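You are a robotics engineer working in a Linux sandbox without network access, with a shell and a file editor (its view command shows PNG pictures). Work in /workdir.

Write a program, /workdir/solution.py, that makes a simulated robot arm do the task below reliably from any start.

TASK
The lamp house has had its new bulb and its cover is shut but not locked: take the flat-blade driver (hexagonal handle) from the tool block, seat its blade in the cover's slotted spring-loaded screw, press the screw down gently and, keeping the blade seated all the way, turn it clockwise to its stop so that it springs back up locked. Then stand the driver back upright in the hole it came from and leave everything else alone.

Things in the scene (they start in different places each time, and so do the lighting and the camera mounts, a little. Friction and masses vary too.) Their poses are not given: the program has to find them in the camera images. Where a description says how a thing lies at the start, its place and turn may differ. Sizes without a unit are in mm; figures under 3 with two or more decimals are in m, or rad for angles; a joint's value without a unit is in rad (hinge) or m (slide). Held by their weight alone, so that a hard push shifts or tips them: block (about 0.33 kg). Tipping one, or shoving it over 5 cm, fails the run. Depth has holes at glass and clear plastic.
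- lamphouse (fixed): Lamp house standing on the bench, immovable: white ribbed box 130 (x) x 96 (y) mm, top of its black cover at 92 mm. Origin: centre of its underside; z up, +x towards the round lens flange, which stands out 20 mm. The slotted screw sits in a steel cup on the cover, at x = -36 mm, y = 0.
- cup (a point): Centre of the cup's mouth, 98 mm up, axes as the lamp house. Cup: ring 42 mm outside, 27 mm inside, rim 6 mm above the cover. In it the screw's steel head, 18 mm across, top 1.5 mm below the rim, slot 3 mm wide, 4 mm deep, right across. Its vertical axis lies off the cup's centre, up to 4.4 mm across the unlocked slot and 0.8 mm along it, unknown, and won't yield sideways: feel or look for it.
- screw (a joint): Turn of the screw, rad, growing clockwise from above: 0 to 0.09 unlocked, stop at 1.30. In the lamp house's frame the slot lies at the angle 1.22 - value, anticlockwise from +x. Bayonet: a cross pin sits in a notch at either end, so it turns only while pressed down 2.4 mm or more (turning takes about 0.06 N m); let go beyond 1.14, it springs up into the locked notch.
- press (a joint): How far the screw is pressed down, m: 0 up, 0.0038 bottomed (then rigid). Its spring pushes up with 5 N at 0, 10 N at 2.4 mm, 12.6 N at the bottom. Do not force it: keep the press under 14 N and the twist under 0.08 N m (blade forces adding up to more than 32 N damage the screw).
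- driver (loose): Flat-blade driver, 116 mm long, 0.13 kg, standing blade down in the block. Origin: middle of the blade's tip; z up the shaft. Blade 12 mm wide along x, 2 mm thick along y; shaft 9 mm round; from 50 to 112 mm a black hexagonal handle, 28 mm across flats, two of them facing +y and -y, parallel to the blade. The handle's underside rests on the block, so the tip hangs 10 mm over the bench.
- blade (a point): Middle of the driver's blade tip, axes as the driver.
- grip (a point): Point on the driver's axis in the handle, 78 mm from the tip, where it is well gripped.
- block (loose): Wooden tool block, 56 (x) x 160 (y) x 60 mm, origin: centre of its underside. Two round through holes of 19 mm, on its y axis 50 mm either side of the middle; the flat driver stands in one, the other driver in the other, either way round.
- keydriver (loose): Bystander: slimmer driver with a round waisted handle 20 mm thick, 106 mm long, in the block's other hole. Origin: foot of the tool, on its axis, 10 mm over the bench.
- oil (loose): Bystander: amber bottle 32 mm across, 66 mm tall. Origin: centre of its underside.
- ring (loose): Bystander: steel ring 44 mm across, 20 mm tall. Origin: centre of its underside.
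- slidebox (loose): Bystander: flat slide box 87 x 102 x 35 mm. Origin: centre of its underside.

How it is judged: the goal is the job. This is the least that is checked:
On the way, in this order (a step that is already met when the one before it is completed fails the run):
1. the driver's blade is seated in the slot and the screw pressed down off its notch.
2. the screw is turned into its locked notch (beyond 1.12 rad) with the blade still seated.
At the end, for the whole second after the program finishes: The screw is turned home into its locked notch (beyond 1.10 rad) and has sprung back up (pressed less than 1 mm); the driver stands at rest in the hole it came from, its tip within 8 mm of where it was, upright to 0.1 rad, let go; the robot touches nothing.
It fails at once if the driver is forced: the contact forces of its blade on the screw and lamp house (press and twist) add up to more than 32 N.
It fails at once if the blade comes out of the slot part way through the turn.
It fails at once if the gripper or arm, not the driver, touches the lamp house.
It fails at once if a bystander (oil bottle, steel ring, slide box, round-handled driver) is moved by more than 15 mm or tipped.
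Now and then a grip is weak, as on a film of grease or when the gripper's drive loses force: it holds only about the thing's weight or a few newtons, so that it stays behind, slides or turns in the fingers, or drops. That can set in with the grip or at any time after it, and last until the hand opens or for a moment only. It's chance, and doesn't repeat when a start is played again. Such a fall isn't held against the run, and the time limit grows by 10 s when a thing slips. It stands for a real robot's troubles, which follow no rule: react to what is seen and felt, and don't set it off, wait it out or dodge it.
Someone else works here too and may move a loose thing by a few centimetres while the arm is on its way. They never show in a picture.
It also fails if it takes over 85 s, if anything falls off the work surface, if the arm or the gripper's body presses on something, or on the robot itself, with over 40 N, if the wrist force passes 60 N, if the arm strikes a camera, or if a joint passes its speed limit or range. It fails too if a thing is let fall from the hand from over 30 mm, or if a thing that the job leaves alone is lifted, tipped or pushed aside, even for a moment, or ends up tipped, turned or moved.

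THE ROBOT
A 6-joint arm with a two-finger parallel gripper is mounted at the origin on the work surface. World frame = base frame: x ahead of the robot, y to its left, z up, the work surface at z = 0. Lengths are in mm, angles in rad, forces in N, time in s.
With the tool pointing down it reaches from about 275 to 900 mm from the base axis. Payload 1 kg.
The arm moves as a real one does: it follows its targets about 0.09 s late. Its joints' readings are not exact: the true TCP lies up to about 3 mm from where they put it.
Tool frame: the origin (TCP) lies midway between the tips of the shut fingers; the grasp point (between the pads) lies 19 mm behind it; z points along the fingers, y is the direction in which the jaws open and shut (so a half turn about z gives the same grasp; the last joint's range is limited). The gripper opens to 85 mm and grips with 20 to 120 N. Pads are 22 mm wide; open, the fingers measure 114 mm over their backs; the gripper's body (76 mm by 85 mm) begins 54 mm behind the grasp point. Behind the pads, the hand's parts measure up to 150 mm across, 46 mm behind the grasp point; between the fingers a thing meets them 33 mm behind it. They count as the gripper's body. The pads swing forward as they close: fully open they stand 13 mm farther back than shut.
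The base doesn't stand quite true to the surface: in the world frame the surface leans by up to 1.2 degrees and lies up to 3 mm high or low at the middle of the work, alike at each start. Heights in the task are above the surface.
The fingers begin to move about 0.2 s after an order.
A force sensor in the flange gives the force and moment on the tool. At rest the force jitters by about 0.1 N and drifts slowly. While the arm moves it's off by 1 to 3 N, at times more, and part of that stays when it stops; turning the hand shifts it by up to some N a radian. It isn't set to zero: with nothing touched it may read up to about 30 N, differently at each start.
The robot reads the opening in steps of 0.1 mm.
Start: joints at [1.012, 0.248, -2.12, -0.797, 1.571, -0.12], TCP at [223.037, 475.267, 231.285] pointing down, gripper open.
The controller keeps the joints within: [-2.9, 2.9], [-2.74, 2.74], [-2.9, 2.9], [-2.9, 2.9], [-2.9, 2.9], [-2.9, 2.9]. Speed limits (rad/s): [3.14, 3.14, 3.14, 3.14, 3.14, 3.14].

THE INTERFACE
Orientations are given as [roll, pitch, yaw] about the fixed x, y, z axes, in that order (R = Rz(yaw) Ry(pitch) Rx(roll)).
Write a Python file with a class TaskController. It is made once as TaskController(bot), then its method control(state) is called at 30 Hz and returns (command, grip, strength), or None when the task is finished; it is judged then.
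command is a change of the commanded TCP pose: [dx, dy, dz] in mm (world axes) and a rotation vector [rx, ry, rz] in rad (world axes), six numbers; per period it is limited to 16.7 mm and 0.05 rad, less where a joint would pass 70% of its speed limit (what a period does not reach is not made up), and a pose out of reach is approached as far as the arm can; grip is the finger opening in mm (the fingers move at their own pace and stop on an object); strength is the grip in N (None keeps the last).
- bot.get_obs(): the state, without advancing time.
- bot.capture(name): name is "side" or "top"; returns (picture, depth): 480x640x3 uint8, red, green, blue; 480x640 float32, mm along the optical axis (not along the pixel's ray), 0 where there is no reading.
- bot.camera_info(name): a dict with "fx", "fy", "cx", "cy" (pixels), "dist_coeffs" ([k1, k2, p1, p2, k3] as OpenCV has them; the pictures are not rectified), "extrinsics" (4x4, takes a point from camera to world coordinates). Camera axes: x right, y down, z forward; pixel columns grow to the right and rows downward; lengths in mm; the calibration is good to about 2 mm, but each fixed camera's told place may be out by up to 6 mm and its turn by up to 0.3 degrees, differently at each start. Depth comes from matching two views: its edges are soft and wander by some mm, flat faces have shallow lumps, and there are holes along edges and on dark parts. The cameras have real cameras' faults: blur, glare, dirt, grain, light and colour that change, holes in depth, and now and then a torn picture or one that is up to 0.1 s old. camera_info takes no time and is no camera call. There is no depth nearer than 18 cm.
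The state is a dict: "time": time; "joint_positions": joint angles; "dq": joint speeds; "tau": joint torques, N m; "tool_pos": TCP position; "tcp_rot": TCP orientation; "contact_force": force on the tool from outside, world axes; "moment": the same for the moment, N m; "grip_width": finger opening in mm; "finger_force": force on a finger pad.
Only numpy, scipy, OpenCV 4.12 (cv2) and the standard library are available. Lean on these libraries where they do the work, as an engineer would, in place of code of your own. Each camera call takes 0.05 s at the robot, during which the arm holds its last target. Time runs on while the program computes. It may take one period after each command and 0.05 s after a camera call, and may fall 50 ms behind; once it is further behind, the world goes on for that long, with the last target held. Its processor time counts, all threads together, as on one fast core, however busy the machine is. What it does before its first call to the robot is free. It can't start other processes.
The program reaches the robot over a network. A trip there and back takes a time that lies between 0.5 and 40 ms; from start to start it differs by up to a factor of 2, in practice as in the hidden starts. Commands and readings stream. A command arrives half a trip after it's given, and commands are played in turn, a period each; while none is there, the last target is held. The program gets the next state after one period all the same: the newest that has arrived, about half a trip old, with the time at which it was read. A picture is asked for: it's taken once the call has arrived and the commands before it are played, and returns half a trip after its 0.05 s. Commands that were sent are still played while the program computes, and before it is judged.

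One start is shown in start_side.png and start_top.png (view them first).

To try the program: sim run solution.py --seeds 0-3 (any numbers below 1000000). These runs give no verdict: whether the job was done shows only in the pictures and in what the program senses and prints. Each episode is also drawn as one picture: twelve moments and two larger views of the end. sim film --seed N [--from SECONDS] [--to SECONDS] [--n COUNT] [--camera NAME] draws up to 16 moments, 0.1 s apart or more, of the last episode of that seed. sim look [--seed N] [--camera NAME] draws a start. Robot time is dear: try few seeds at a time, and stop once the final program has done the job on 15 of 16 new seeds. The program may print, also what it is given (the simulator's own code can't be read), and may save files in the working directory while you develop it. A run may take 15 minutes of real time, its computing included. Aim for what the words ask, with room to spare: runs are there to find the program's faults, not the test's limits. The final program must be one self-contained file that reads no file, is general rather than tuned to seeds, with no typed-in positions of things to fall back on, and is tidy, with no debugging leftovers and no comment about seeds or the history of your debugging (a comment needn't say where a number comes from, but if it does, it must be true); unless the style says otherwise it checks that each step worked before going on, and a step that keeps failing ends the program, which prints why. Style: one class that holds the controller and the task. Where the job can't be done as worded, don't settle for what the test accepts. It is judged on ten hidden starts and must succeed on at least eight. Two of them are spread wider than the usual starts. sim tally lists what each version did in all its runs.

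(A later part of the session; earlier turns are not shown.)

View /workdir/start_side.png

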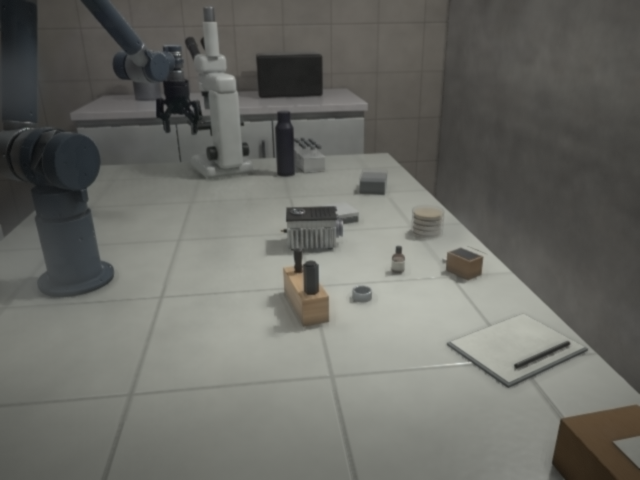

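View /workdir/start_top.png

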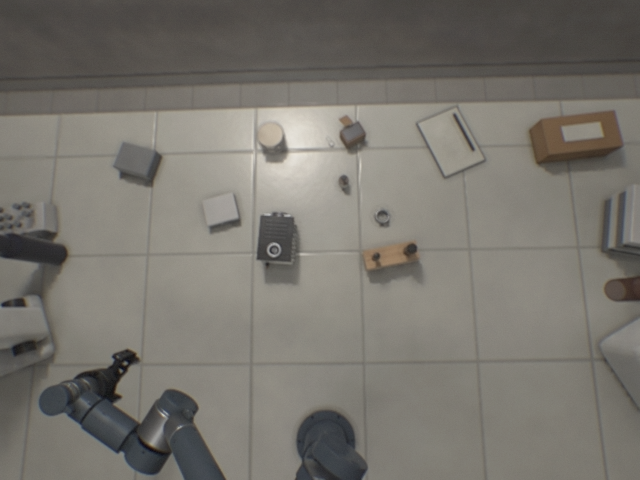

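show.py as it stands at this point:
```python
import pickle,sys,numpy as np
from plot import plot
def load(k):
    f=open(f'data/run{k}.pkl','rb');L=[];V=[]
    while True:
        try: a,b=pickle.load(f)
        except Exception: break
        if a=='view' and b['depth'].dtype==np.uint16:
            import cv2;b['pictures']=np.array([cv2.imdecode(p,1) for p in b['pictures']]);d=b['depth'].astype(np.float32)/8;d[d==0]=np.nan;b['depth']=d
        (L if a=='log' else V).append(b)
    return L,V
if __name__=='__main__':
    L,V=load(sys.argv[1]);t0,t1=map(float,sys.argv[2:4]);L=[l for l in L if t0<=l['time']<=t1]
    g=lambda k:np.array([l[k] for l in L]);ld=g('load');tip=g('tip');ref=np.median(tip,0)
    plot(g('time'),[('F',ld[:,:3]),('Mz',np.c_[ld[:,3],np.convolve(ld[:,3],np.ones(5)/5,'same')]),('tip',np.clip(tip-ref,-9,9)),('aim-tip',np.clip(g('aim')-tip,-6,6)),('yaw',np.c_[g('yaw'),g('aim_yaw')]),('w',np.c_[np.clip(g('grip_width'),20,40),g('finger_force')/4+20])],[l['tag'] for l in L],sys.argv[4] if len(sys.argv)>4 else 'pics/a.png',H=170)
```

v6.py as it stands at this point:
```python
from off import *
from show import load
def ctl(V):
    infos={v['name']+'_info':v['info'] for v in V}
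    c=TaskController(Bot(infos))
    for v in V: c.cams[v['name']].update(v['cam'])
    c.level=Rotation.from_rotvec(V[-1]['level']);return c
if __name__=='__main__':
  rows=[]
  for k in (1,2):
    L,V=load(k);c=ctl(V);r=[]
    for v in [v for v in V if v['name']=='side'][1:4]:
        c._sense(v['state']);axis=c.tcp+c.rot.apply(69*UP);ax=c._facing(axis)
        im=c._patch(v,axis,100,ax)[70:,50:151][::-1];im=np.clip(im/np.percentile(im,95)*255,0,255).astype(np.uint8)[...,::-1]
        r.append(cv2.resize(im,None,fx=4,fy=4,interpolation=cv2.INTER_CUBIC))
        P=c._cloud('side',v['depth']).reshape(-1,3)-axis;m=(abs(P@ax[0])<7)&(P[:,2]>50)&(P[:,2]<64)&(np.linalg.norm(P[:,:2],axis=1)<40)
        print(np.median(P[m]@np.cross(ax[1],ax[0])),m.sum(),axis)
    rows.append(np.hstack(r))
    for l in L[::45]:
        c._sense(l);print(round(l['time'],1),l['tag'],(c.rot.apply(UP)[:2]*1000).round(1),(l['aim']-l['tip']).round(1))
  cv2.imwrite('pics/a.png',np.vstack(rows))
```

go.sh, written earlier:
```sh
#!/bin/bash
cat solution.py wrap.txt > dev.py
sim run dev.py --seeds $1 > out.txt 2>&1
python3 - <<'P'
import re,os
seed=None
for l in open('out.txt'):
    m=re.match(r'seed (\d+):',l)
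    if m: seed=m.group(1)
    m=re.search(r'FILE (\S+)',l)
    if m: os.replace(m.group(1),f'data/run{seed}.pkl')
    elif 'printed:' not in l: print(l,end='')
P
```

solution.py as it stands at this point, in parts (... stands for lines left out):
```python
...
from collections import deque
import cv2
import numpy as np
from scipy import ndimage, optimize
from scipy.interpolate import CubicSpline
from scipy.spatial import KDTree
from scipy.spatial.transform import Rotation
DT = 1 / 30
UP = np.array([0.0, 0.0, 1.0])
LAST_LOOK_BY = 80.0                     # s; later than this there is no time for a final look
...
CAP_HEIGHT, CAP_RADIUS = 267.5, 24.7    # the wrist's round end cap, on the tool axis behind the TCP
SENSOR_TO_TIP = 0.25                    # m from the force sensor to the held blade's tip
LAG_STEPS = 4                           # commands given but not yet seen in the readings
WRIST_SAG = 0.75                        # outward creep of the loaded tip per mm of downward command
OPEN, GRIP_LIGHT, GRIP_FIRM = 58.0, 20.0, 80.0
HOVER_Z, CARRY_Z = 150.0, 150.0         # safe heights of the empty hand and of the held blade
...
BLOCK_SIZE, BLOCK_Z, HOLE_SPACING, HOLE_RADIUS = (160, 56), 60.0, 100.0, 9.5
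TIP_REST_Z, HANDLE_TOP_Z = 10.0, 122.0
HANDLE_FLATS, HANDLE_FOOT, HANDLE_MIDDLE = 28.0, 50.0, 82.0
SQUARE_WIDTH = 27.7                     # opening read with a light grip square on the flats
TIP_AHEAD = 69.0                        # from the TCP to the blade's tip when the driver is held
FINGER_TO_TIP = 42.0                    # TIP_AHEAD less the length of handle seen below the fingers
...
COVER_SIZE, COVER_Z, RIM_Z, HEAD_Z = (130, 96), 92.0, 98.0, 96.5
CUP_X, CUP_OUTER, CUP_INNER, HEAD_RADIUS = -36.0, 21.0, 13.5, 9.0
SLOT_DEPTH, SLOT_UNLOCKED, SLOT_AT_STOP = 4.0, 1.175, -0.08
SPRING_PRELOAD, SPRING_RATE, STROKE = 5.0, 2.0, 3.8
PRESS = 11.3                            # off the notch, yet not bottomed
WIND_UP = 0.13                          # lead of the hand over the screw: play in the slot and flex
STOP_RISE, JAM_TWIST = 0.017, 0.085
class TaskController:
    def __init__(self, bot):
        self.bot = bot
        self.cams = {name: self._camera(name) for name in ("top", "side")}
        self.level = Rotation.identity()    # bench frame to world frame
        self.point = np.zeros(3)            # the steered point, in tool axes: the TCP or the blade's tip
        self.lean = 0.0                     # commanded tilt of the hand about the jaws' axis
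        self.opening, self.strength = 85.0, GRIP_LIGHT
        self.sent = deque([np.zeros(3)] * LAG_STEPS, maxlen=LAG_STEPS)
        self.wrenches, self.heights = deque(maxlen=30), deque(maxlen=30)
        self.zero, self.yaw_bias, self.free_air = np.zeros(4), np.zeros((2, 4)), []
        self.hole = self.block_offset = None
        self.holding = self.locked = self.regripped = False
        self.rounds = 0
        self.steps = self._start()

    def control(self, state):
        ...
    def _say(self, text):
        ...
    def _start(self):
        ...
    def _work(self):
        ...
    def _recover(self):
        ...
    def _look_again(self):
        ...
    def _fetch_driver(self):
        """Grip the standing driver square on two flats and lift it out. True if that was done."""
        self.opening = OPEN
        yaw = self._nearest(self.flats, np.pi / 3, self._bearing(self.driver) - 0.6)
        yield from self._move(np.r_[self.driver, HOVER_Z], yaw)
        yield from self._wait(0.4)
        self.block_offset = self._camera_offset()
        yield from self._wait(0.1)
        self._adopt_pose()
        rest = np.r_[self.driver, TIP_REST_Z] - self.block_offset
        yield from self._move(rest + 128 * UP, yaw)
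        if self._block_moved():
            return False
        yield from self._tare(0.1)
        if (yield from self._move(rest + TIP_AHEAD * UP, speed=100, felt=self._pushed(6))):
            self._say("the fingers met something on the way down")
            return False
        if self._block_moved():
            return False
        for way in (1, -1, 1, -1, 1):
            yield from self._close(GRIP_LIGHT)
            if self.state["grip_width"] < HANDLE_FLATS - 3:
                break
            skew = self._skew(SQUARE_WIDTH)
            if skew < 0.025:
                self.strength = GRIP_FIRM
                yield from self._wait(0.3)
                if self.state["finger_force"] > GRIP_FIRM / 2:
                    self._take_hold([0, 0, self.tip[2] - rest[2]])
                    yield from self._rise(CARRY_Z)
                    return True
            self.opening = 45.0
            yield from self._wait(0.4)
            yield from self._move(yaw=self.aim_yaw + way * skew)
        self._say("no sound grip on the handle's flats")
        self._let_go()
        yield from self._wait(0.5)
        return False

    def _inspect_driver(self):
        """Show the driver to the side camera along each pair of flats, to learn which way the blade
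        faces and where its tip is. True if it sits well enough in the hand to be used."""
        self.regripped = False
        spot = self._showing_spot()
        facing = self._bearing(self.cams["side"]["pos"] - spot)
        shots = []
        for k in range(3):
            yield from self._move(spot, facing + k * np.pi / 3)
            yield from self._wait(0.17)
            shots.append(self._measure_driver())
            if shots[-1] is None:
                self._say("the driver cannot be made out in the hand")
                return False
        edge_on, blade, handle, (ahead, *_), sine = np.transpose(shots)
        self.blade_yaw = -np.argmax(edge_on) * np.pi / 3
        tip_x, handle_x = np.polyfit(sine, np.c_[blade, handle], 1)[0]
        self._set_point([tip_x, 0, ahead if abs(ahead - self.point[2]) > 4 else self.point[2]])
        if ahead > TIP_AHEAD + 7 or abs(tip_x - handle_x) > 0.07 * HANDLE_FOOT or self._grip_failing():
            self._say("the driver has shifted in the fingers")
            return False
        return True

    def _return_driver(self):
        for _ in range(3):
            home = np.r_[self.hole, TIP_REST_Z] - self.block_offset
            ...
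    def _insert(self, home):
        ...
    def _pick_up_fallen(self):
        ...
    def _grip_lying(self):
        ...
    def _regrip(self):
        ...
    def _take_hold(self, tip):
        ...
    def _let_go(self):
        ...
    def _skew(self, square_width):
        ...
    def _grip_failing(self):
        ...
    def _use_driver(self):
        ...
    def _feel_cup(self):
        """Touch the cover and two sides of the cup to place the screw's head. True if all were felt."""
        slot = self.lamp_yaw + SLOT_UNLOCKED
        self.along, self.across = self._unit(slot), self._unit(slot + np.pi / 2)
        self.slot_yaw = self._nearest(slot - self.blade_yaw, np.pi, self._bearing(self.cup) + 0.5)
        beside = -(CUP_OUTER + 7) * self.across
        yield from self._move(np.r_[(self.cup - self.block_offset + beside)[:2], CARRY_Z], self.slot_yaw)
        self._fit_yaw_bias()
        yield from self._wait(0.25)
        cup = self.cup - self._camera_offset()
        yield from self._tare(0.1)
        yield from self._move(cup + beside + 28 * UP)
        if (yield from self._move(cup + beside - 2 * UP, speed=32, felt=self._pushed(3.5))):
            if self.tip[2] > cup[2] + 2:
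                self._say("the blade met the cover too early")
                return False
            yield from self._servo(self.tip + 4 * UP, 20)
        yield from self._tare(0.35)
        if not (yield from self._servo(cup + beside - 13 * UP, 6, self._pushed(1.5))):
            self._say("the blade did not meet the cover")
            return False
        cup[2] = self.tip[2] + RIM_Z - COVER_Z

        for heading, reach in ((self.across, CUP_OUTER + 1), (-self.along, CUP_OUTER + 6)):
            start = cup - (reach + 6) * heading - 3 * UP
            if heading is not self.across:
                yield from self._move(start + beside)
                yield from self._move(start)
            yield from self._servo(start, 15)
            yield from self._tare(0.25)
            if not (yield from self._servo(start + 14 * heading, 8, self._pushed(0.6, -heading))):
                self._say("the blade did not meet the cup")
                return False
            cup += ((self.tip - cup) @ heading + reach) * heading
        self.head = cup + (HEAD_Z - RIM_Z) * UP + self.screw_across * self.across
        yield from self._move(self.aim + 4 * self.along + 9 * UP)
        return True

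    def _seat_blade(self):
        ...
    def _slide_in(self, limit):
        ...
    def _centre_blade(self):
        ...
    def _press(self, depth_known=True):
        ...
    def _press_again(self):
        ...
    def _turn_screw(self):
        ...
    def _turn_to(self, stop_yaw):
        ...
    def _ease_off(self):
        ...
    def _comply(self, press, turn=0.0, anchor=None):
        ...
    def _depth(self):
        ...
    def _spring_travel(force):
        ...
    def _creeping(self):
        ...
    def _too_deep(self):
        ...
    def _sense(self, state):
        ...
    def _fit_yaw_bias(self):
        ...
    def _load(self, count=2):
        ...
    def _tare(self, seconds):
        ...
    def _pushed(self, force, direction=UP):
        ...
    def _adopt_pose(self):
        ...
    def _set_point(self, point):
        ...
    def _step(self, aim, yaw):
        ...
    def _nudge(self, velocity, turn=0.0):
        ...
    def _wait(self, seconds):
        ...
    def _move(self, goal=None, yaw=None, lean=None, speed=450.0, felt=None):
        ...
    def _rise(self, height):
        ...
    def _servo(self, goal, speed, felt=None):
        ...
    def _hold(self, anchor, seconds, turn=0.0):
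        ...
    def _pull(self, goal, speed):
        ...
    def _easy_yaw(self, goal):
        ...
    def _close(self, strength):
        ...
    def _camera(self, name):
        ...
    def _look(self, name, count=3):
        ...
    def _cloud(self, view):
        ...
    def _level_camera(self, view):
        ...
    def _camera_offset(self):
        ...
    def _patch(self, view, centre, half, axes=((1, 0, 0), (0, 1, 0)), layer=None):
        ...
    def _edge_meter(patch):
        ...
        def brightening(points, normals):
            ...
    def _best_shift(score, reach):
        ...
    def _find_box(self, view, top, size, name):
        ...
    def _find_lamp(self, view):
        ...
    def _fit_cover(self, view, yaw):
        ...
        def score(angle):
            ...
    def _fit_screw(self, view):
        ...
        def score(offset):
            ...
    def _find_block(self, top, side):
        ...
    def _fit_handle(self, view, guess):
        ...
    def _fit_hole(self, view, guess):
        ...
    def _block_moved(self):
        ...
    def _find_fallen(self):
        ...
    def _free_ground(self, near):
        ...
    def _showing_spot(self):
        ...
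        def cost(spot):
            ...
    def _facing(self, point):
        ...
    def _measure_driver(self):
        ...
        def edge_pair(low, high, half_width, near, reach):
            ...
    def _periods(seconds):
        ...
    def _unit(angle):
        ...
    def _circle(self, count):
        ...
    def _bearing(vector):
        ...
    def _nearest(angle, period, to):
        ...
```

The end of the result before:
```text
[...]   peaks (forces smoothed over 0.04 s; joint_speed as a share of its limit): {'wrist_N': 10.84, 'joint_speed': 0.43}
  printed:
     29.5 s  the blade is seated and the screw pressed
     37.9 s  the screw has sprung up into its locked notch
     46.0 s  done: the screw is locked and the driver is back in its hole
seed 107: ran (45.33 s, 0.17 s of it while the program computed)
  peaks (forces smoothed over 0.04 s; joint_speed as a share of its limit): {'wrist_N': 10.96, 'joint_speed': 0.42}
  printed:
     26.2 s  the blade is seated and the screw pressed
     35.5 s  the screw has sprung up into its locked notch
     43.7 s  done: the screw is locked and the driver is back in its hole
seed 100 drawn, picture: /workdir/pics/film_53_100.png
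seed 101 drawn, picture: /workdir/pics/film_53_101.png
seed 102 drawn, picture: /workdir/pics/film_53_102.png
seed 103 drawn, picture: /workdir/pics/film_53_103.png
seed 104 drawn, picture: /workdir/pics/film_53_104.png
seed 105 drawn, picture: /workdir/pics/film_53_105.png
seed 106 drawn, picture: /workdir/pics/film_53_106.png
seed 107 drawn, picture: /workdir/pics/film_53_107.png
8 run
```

```bash
cd /workdir; cp pics/film_53_104.png pics/keep104.png; ./go.sh 104; python3 show.py 104 35 47 pics/a.png
```

View /workdir/pics/keep104.png

View /workdir/pics/a.png

```text
seed 104: ran (48.84 s, 0.17 s of it while the program computed)
  peaks (forces smoothed over 0.04 s; joint_speed as a share of its limit): {'wrist_N': 11.71, 'joint_speed': 0.42}
     11.4 s    [point [ 5.54  0.   69.27] blade -2.09 cup [560.59 191.57] lamp -0.18 hole [ 477.31 -111.8 ] screw 3.0]
     21.3 s    [felt-seen [ 4.52 -1.43 -1.21]]
     27.2 s  the blade is seated and the screw pressed
     33.7 s    [resists at -0.055 [-0.17 -0.01 11.04  0.08] depth 8.03 centre 1.8 0.6]
     37.2 s  the screw has sprung up into its locked notch
     40.4 s  the blade caught the hole's lip
     47.2 s    [driver moved [-0.08  3.07]]
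     47.2 s  done: the screw is locked and the driver is back in its hole
1 run
```

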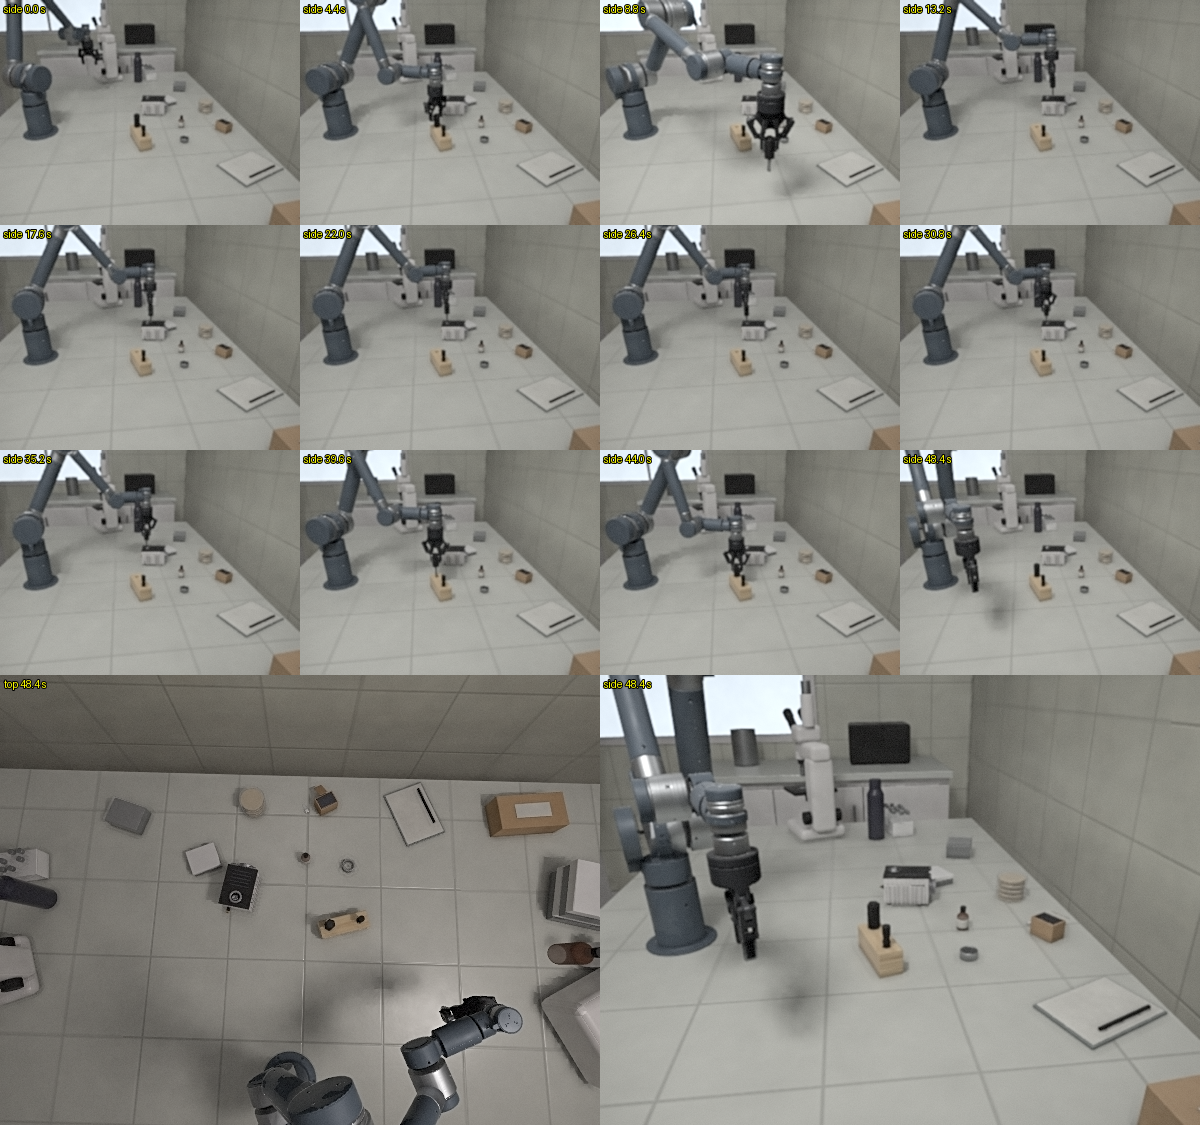

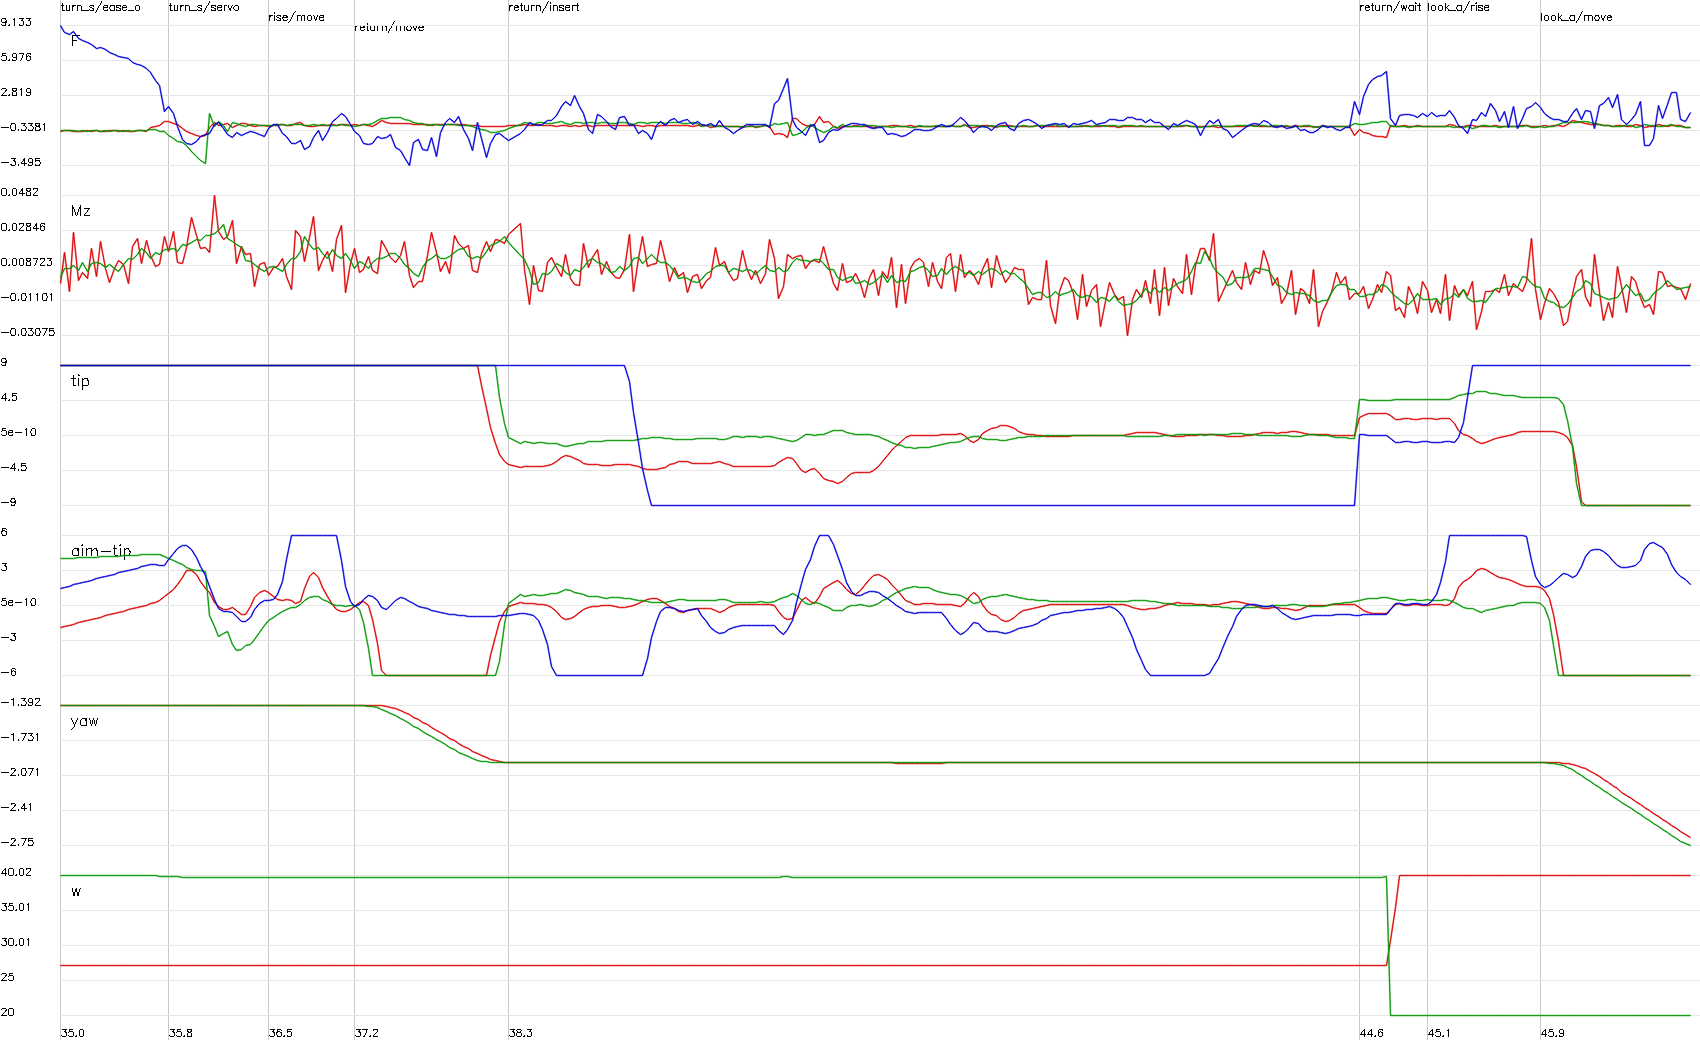

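```bash
cd /workdir; python3 - <<'E'
s=open('solution.py').read()
def rep(a,b):
    global s
    assert a in s,a
    s=s.replace(a,b)
rep('''                    self._take_hold([0, 0, self.tip[2] - rest[2]])
''','''                    self._take_hold([0, 0, self.tip[2] - rest[2]])
                    self.grasp_axis = self._unit(self.yaw)
''')
rep('''            self._say("the driver has shifted in the fingers")
            return False
        return True
''','''            self._say("the driver has shifted in the fingers")
            return False
        # A fresh grip that is off centre shows by how much the camera had misplaced the hole.
        self.block_offset = self.block_offset - tip_x * self.grasp_axis
        self.grasp_axis = np.zeros(3)
        return True
''')
rep("beside = -(CUP_OUTER + 7) * self.across","beside = -(CUP_OUTER + 10) * self.across")
rep('''        for heading, reach in ((self.across, CUP_OUTER + 1), (-self.along, CUP_OUTER + 6)):
            start = cup - (reach + 6) * heading - 3 * UP
''','''        # First with the blade's face, then with its edge; reach is the tip's distance from the centre at touch.
        for heading, reach, gap in ((self.across, CUP_OUTER + 1, 9), (-self.along, CUP_OUTER + 6, 7)):
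            start = cup - (reach + gap) * heading - 3 * UP
''')
rep("start + 14 * heading, 8,","start + (gap + 9) * heading, 9,")
rep("self.hole = self.block_offset = None","self.hole = None")
open('solution.py','w').write(s)
E
python3 - <<'E'
from v6 import *
for k in (10,11,12,13,14,15,16,17,104):
    L,V=load(k);c=ctl(V);T=[v for v in V if v['name']=='top'];ce,ax,_=c._find_box(T[0],60,(160,56),'b');o=np.r_[ce,60.]
    a,b=[c._patch(v,o,100) for v in (T[0],T[-1])];a,b=[ndimage.gaussian_filter((x[...,0]-x[...,2])/(x.sum(2)+1),1).astype(np.float32) for x in (a,b)]
    w=cv2.findTransformECC(a,b,np.eye(2,3,dtype=np.float32),cv2.MOTION_EUCLIDEAN)[1];print(k,'block shift',w@[100,100,1]-100,'turn',round(float(w[1,0]),3))
E
./go.sh 104; sim run solution.py --seeds 200-207
```

```text
10 block shift [0.45 1.17] turn 0.006
11 block shift [ 0.6  -0.32] turn 0.003
12 block shift [0.03 1.18] turn 0.006
13 block shift [-0.23  0.28] turn -0.002
14 block shift [-0.01  0.3 ] turn 0.002
15 block shift [ 0.07 -0.01] turn 0.003
16 block shift [0.24 0.12] turn 0.005
17 block shift [0.02 0.4 ] turn 0.003
104 block shift [-1.85  2.32] turn 0.007
seed 104: ran (47.2 s, 0.17 s of it while the program computed)
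  peaks (forces smoothed over 0.04 s; joint_speed as a share of its limit): {'wrist_N': 11.77, 'joint_speed': 0.42}
     11.4 s    [point [ 5.46  0.   69.26] blade -2.09 cup [560.59 191.57] lamp -0.18 hole [ 477.31 -111.8 ] screw 3.0]
     21.6 s    [felt-seen [ 0.76  2.53 -1.19]]
     27.5 s  the blade is seated and the screw pressed
     33.8 s    [resists at -0.051 [ 0.07  0.06 11.29  0.07] depth 7.99 centre 1.8 0.7]
     37.3 s  the screw has sprung up into its locked notch
     45.6 s    [driver moved [-0.   -0.68]]
     45.6 s  done: the screw is locked and the driver is back in its hole
1 run
seed 200: ran (46.67 s, 0.17 s of it while the program computed)
  peaks (forces smoothed over 0.04 s; joint_speed as a share of its limit): {'wrist_N': 10.23, 'joint_speed': 0.42}
  printed:
     27.3 s  the blade is seated and the screw pressed
     36.6 s  the screw has sprung up into its locked notch
     45.1 s  done: the screw is locked and the driver is back in its hole
seed 201: ran (47.12 s, 0.16 s of it while the program computed)
  peaks (forces smoothed over 0.04 s; joint_speed as a share of its limit): {'wrist_N': 10.93, 'joint_speed': 0.42}
  printed:
     27.9 s  the blade is seated and the screw pressed
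     37.2 s  the screw has sprung up into its locked notch
     45.5 s  done: the screw is locked and the driver is back in its hole
seed 202: ran (45.27 s, 0.2 s of it while the program computed)
  peaks (forces smoothed over 0.04 s; joint_speed as a share of its limit): {'wrist_N': 11.15, 'joint_speed': 0.48}
  printed:
     26.6 s  the blade is seated and the screw pressed
     35.5 s  the screw has sprung up into its locked notch
     43.7 s  done: the screw is locked and the driver is back in its hole
seed 203: ran (46.61 s, 0.17 s of it while the program computed)
  peaks (forces smoothed over 0.04 s; joint_speed as a share of its limit): {'wrist_N': 10.31, 'joint_speed': 0.48}
  printed:
     27.7 s  the blade is seated and the screw pressed
     36.8 s  the screw has sprung up into its locked notch
     45.0 s  done: the screw is locked and the driver is back in its hole
seed 204: ran (46.55 s, 0.17 s of it while the program computed)
  peaks (forces smoothed over 0.04 s; joint_speed as a share of its limit): {'wrist_N': 10.57, 'joint_speed': 0.44}
  printed:
     27.1 s  the blade is seated and the screw pressed
     36.6 s  the screw has sprung up into its locked notch
     44.9 s  done: the screw is locked and the driver is back in its hole
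seed 205: ran (45.63 s, 0.18 s of it while the program computed)
  peaks (forces smoothed over 0.04 s; joint_speed as a share of its limit): {'wrist_N': 10.59, 'joint_speed': 0.42}
  printed:
     26.6 s  the blade is seated and the screw pressed
     35.6 s  the screw has sprung up into its locked notch
     44.0 s  done: the screw is locked and the driver is back in its hole
seed 206: ran (44.7 s, 0.17 s of it while the program computed)
  peaks (forces smoothed over 0.04 s; joint_speed as a share of its limit): {'wrist_N': 11.42, 'joint_speed': 0.51}
  printed:
     26.9 s  the blade is seated and the screw pressed
     34.7 s  the screw has sprung up into its locked notch
     43.1 s  done: the screw is locked and the driver is back in its hole
seed 207: ran (47.65 s, 0.15 s of it while the program computed)
  peaks (forces smoothed over 0.04 s; joint_speed as a share of its limit): {'wrist_N': 10.48, 'joint_speed': 0.42}
  printed:
     29.4 s  the blade is seated and the screw pressed
     37.8 s  the screw has sprung up into its locked notch
     46.0 s  done: the screw is locked and the driver is back in its hole
seed 200 drawn, picture: /workdir/pics/film_63_200.png
seed 201 drawn, picture: /workdir/pics/film_63_201.png
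seed 202 drawn, picture: /workdir/pics/film_63_202.png
seed 203 drawn, picture: /workdir/pics/film_63_203.png
seed 204 drawn, picture: /workdir/pics/film_63_204.png
seed 205 drawn, picture: /workdir/pics/film_63_205.png
seed 206 drawn, picture: /workdir/pics/film_63_206.png
seed 207 drawn, picture: /workdir/pics/film_63_207.png
8 run
```

```bash
cd /workdir; sim run solution.py --seeds 208-215 | grep -v "drawn\|printed"; sim tally solution.py
```

```text
seed 208: ran (45.24 s, 0.17 s of it while the program computed)
  peaks (forces smoothed over 0.04 s; joint_speed as a share of its limit): {'wrist_N': 11.93, 'joint_speed': 0.47}
     26.2 s  the blade is seated and the screw pressed
     35.4 s  the screw has sprung up into its locked notch
     43.6 s  done: the screw is locked and the driver is back in its hole
seed 209: ran (45.78 s, 0.16 s of it while the program computed)
  peaks (forces smoothed over 0.04 s; joint_speed as a share of its limit): {'wrist_N': 10.83, 'joint_speed': 0.42}
     27.1 s  the blade is seated and the screw pressed
     35.9 s  the screw has sprung up into its locked notch
     44.2 s  done: the screw is locked and the driver is back in its hole
seed 210: ran (48.07 s, 0.17 s of it while the program computed)
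  peaks (forces smoothed over 0.04 s; joint_speed as a share of its limit): {'wrist_N': 11.0, 'joint_speed': 0.52}
     30.0 s  the blade is seated and the screw pressed
     38.3 s  the screw has sprung up into its locked notch
     46.5 s  done: the screw is locked and the driver is back in its hole
seed 211: ran (45.74 s, 0.17 s of it while the program computed)
  peaks (forces smoothed over 0.04 s; joint_speed as a share of its limit): {'wrist_N': 11.45, 'joint_speed': 0.42}
     26.8 s  the blade is seated and the screw pressed
     35.7 s  the screw has sprung up into its locked notch
     44.1 s  done: the screw is locked and the driver is back in its hole
seed 212: ran (45.3 s, 0.17 s of it while the program computed)
  peaks (forces smoothed over 0.04 s; joint_speed as a share of its limit): {'wrist_N': 11.72, 'joint_speed': 0.47}
     26.9 s  the blade is seated and the screw pressed
     35.8 s  the screw has sprung up into its locked notch
     43.7 s  done: the screw is locked and the driver is back in its hole
seed 213: ran (47.85 s, 0.16 s of it while the program computed)
  peaks (forces smoothed over 0.04 s; joint_speed as a share of its limit): {'wrist_N': 10.88, 'joint_speed': 0.42}
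     29.9 s  the blade is seated and the screw pressed
     38.0 s  the screw has sprung up into its locked notch
     46.2 s  done: the screw is locked and the driver is back in its hole
seed 214: ran (45.09 s, 0.16 s of it while the program computed)
  peaks (forces smoothed over 0.04 s; joint_speed as a share of its limit): {'wrist_N': 11.0, 'joint_speed': 0.42}
     26.7 s  the blade is seated and the screw pressed
     35.4 s  the screw has sprung up into its locked notch
     43.5 s  done: the screw is locked and the driver is back in its hole
seed 215: ran (46.03 s, 0.17 s of it while the program computed)
  peaks (forces smoothed over 0.04 s; joint_speed as a share of its limit): {'wrist_N': 12.96, 'joint_speed': 0.42}
     27.3 s  the blade is seated and the screw pressed
     36.1 s  the screw has sprung up into its locked notch
     44.4 s  done: the screw is locked and the driver is back in its hole
8 run
versions 1-2: 11 runs
version 3, dev.py: 2 runs, on seeds 1-2; peak wrist force 12 N, highest fall 0 mm, largest shift of a thing to be left alone 2 mm
version 4, dev.py: 4 runs, on seeds 3-6; peak wrist force 14 N, highest fall 1 mm, largest shift of a thing to be left alone 391 mm
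version 5, dev.py: 6 runs, on seeds 4-9; peak wrist force 12 N, highest fall 0 mm, largest shift of a thing to be left alone 4 mm
version 6, dev.py: 3 runs, on seeds 4-6; peak wrist force 12 N, highest fall 123 mm, largest shift of a thing to be left alone 538 mm
version 7, dev.py: 2 runs, on seeds 4-5; peak wrist force 12 N, highest fall 110 mm, largest shift of a thing to be left alone 366 mm
version 8, dev.py: 4 runs, on seeds 4-7; peak wrist force 12 N, highest fall 1 mm, largest shift of a thing to be left alone 3 mm
version 9, dev.py: 8 runs, on seeds 10-17; peak wrist force 13 N, highest fall 0 mm, largest shift of a thing to be left alone 3 mm
version 10, dev.py: 5 runs, on seeds 4-8; peak wrist force 13 N, highest fall 111 mm, largest shift of a thing to be left alone 4 mm
version 11, solution.py: 8 runs, on seeds 100-107; peak wrist force 12 N, highest fall 0 mm, largest shift of a thing to be left alone 5 mm
version 12, dev.py: 1 runs, on seeds 104; peak wrist force 12 N, highest fall 0 mm, largest shift of a thing to be left alone 5 mm
version 13, dev.py: 1 runs, on seeds 104; peak wrist force 12 N, highest fall 0 mm, largest shift of a thing to be left alone 1 mm
version 14, solution.py as it stands: 16 runs, on seeds 200-215; peak wrist force 13 N, highest fall 0 mm, largest shift of a thing to be left alone 5 mm
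```

```bash
cd /workdir; python3 - <<'E'
import cv2,glob,numpy as np
ims=[]
for k in range(200,216):
    im=cv2.imread(sorted(glob.glob(f'pics/film_*_{k}.png'))[-1]);c=cv2.resize(im[830:1030,790:1090],None,fx=1.4,fy=1.4)
    c=np.clip(c*(200/np.percentile(c,90)),0,255).astype(np.uint8);cv2.putText(c,str(k),(3,15),0,.5,(0,0,255));ims.append(c)
cv2.imwrite('pics/a.png',np.vstack([np.hstack(ims[i:i+4]) for i in range(0,16,4)]))
E
grep -n "^import\|^from\|^class\|open(\|print(\|seed\|dbg" solution.py; for c in $(grep -o "^[A-Z_, ]* =" solution.py | tr -d '=,'); do [ $(grep -c "\b$c\b" solution.py) -lt 2 ] && echo unused $c; done; wc -l solution.py; rm -rf data
```

View /workdir/pics/a.png

```text
8:from collections import deque
10:import cv2
11:import numpy as np
12:from scipy import ndimage, optimize
13:from scipy.interpolate import CubicSpline
14:from scipy.spatial import KDTree
15:from scipy.spatial.transform import Rotation
47:class TaskController:
76:        print(f"{self.state['time']:5.1f} s  {text}")
924 solution.py
```

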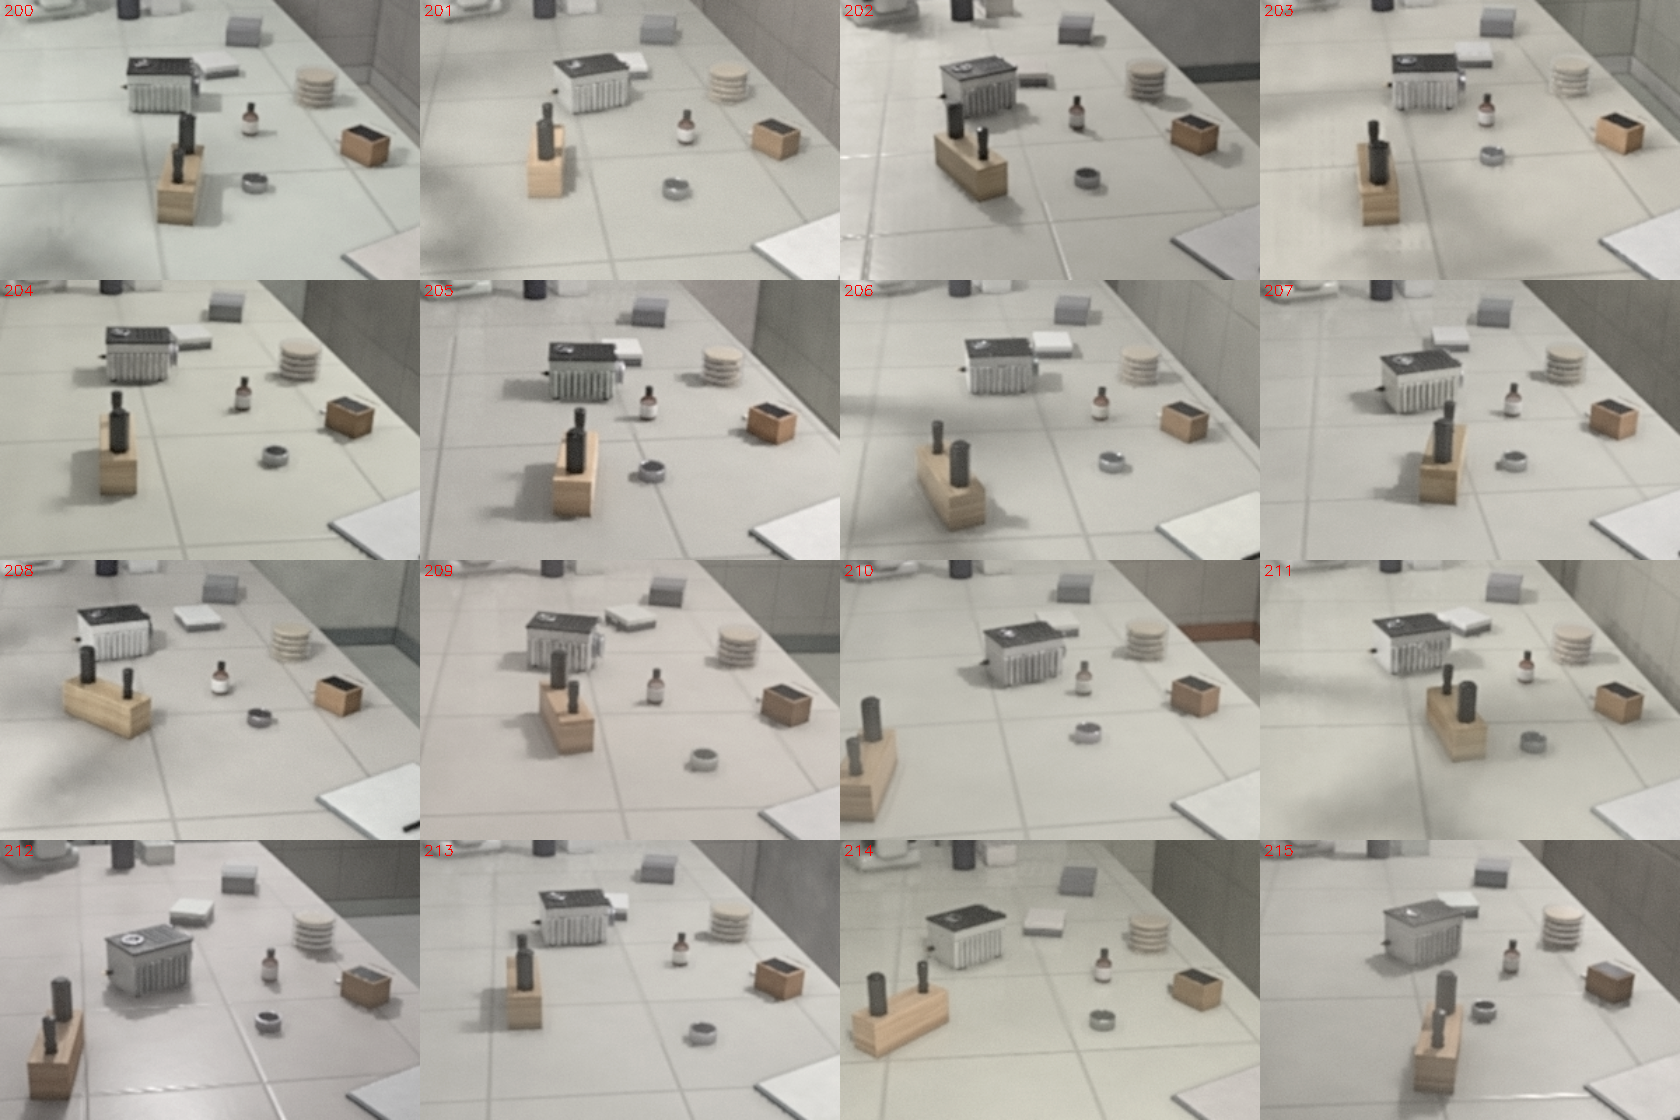

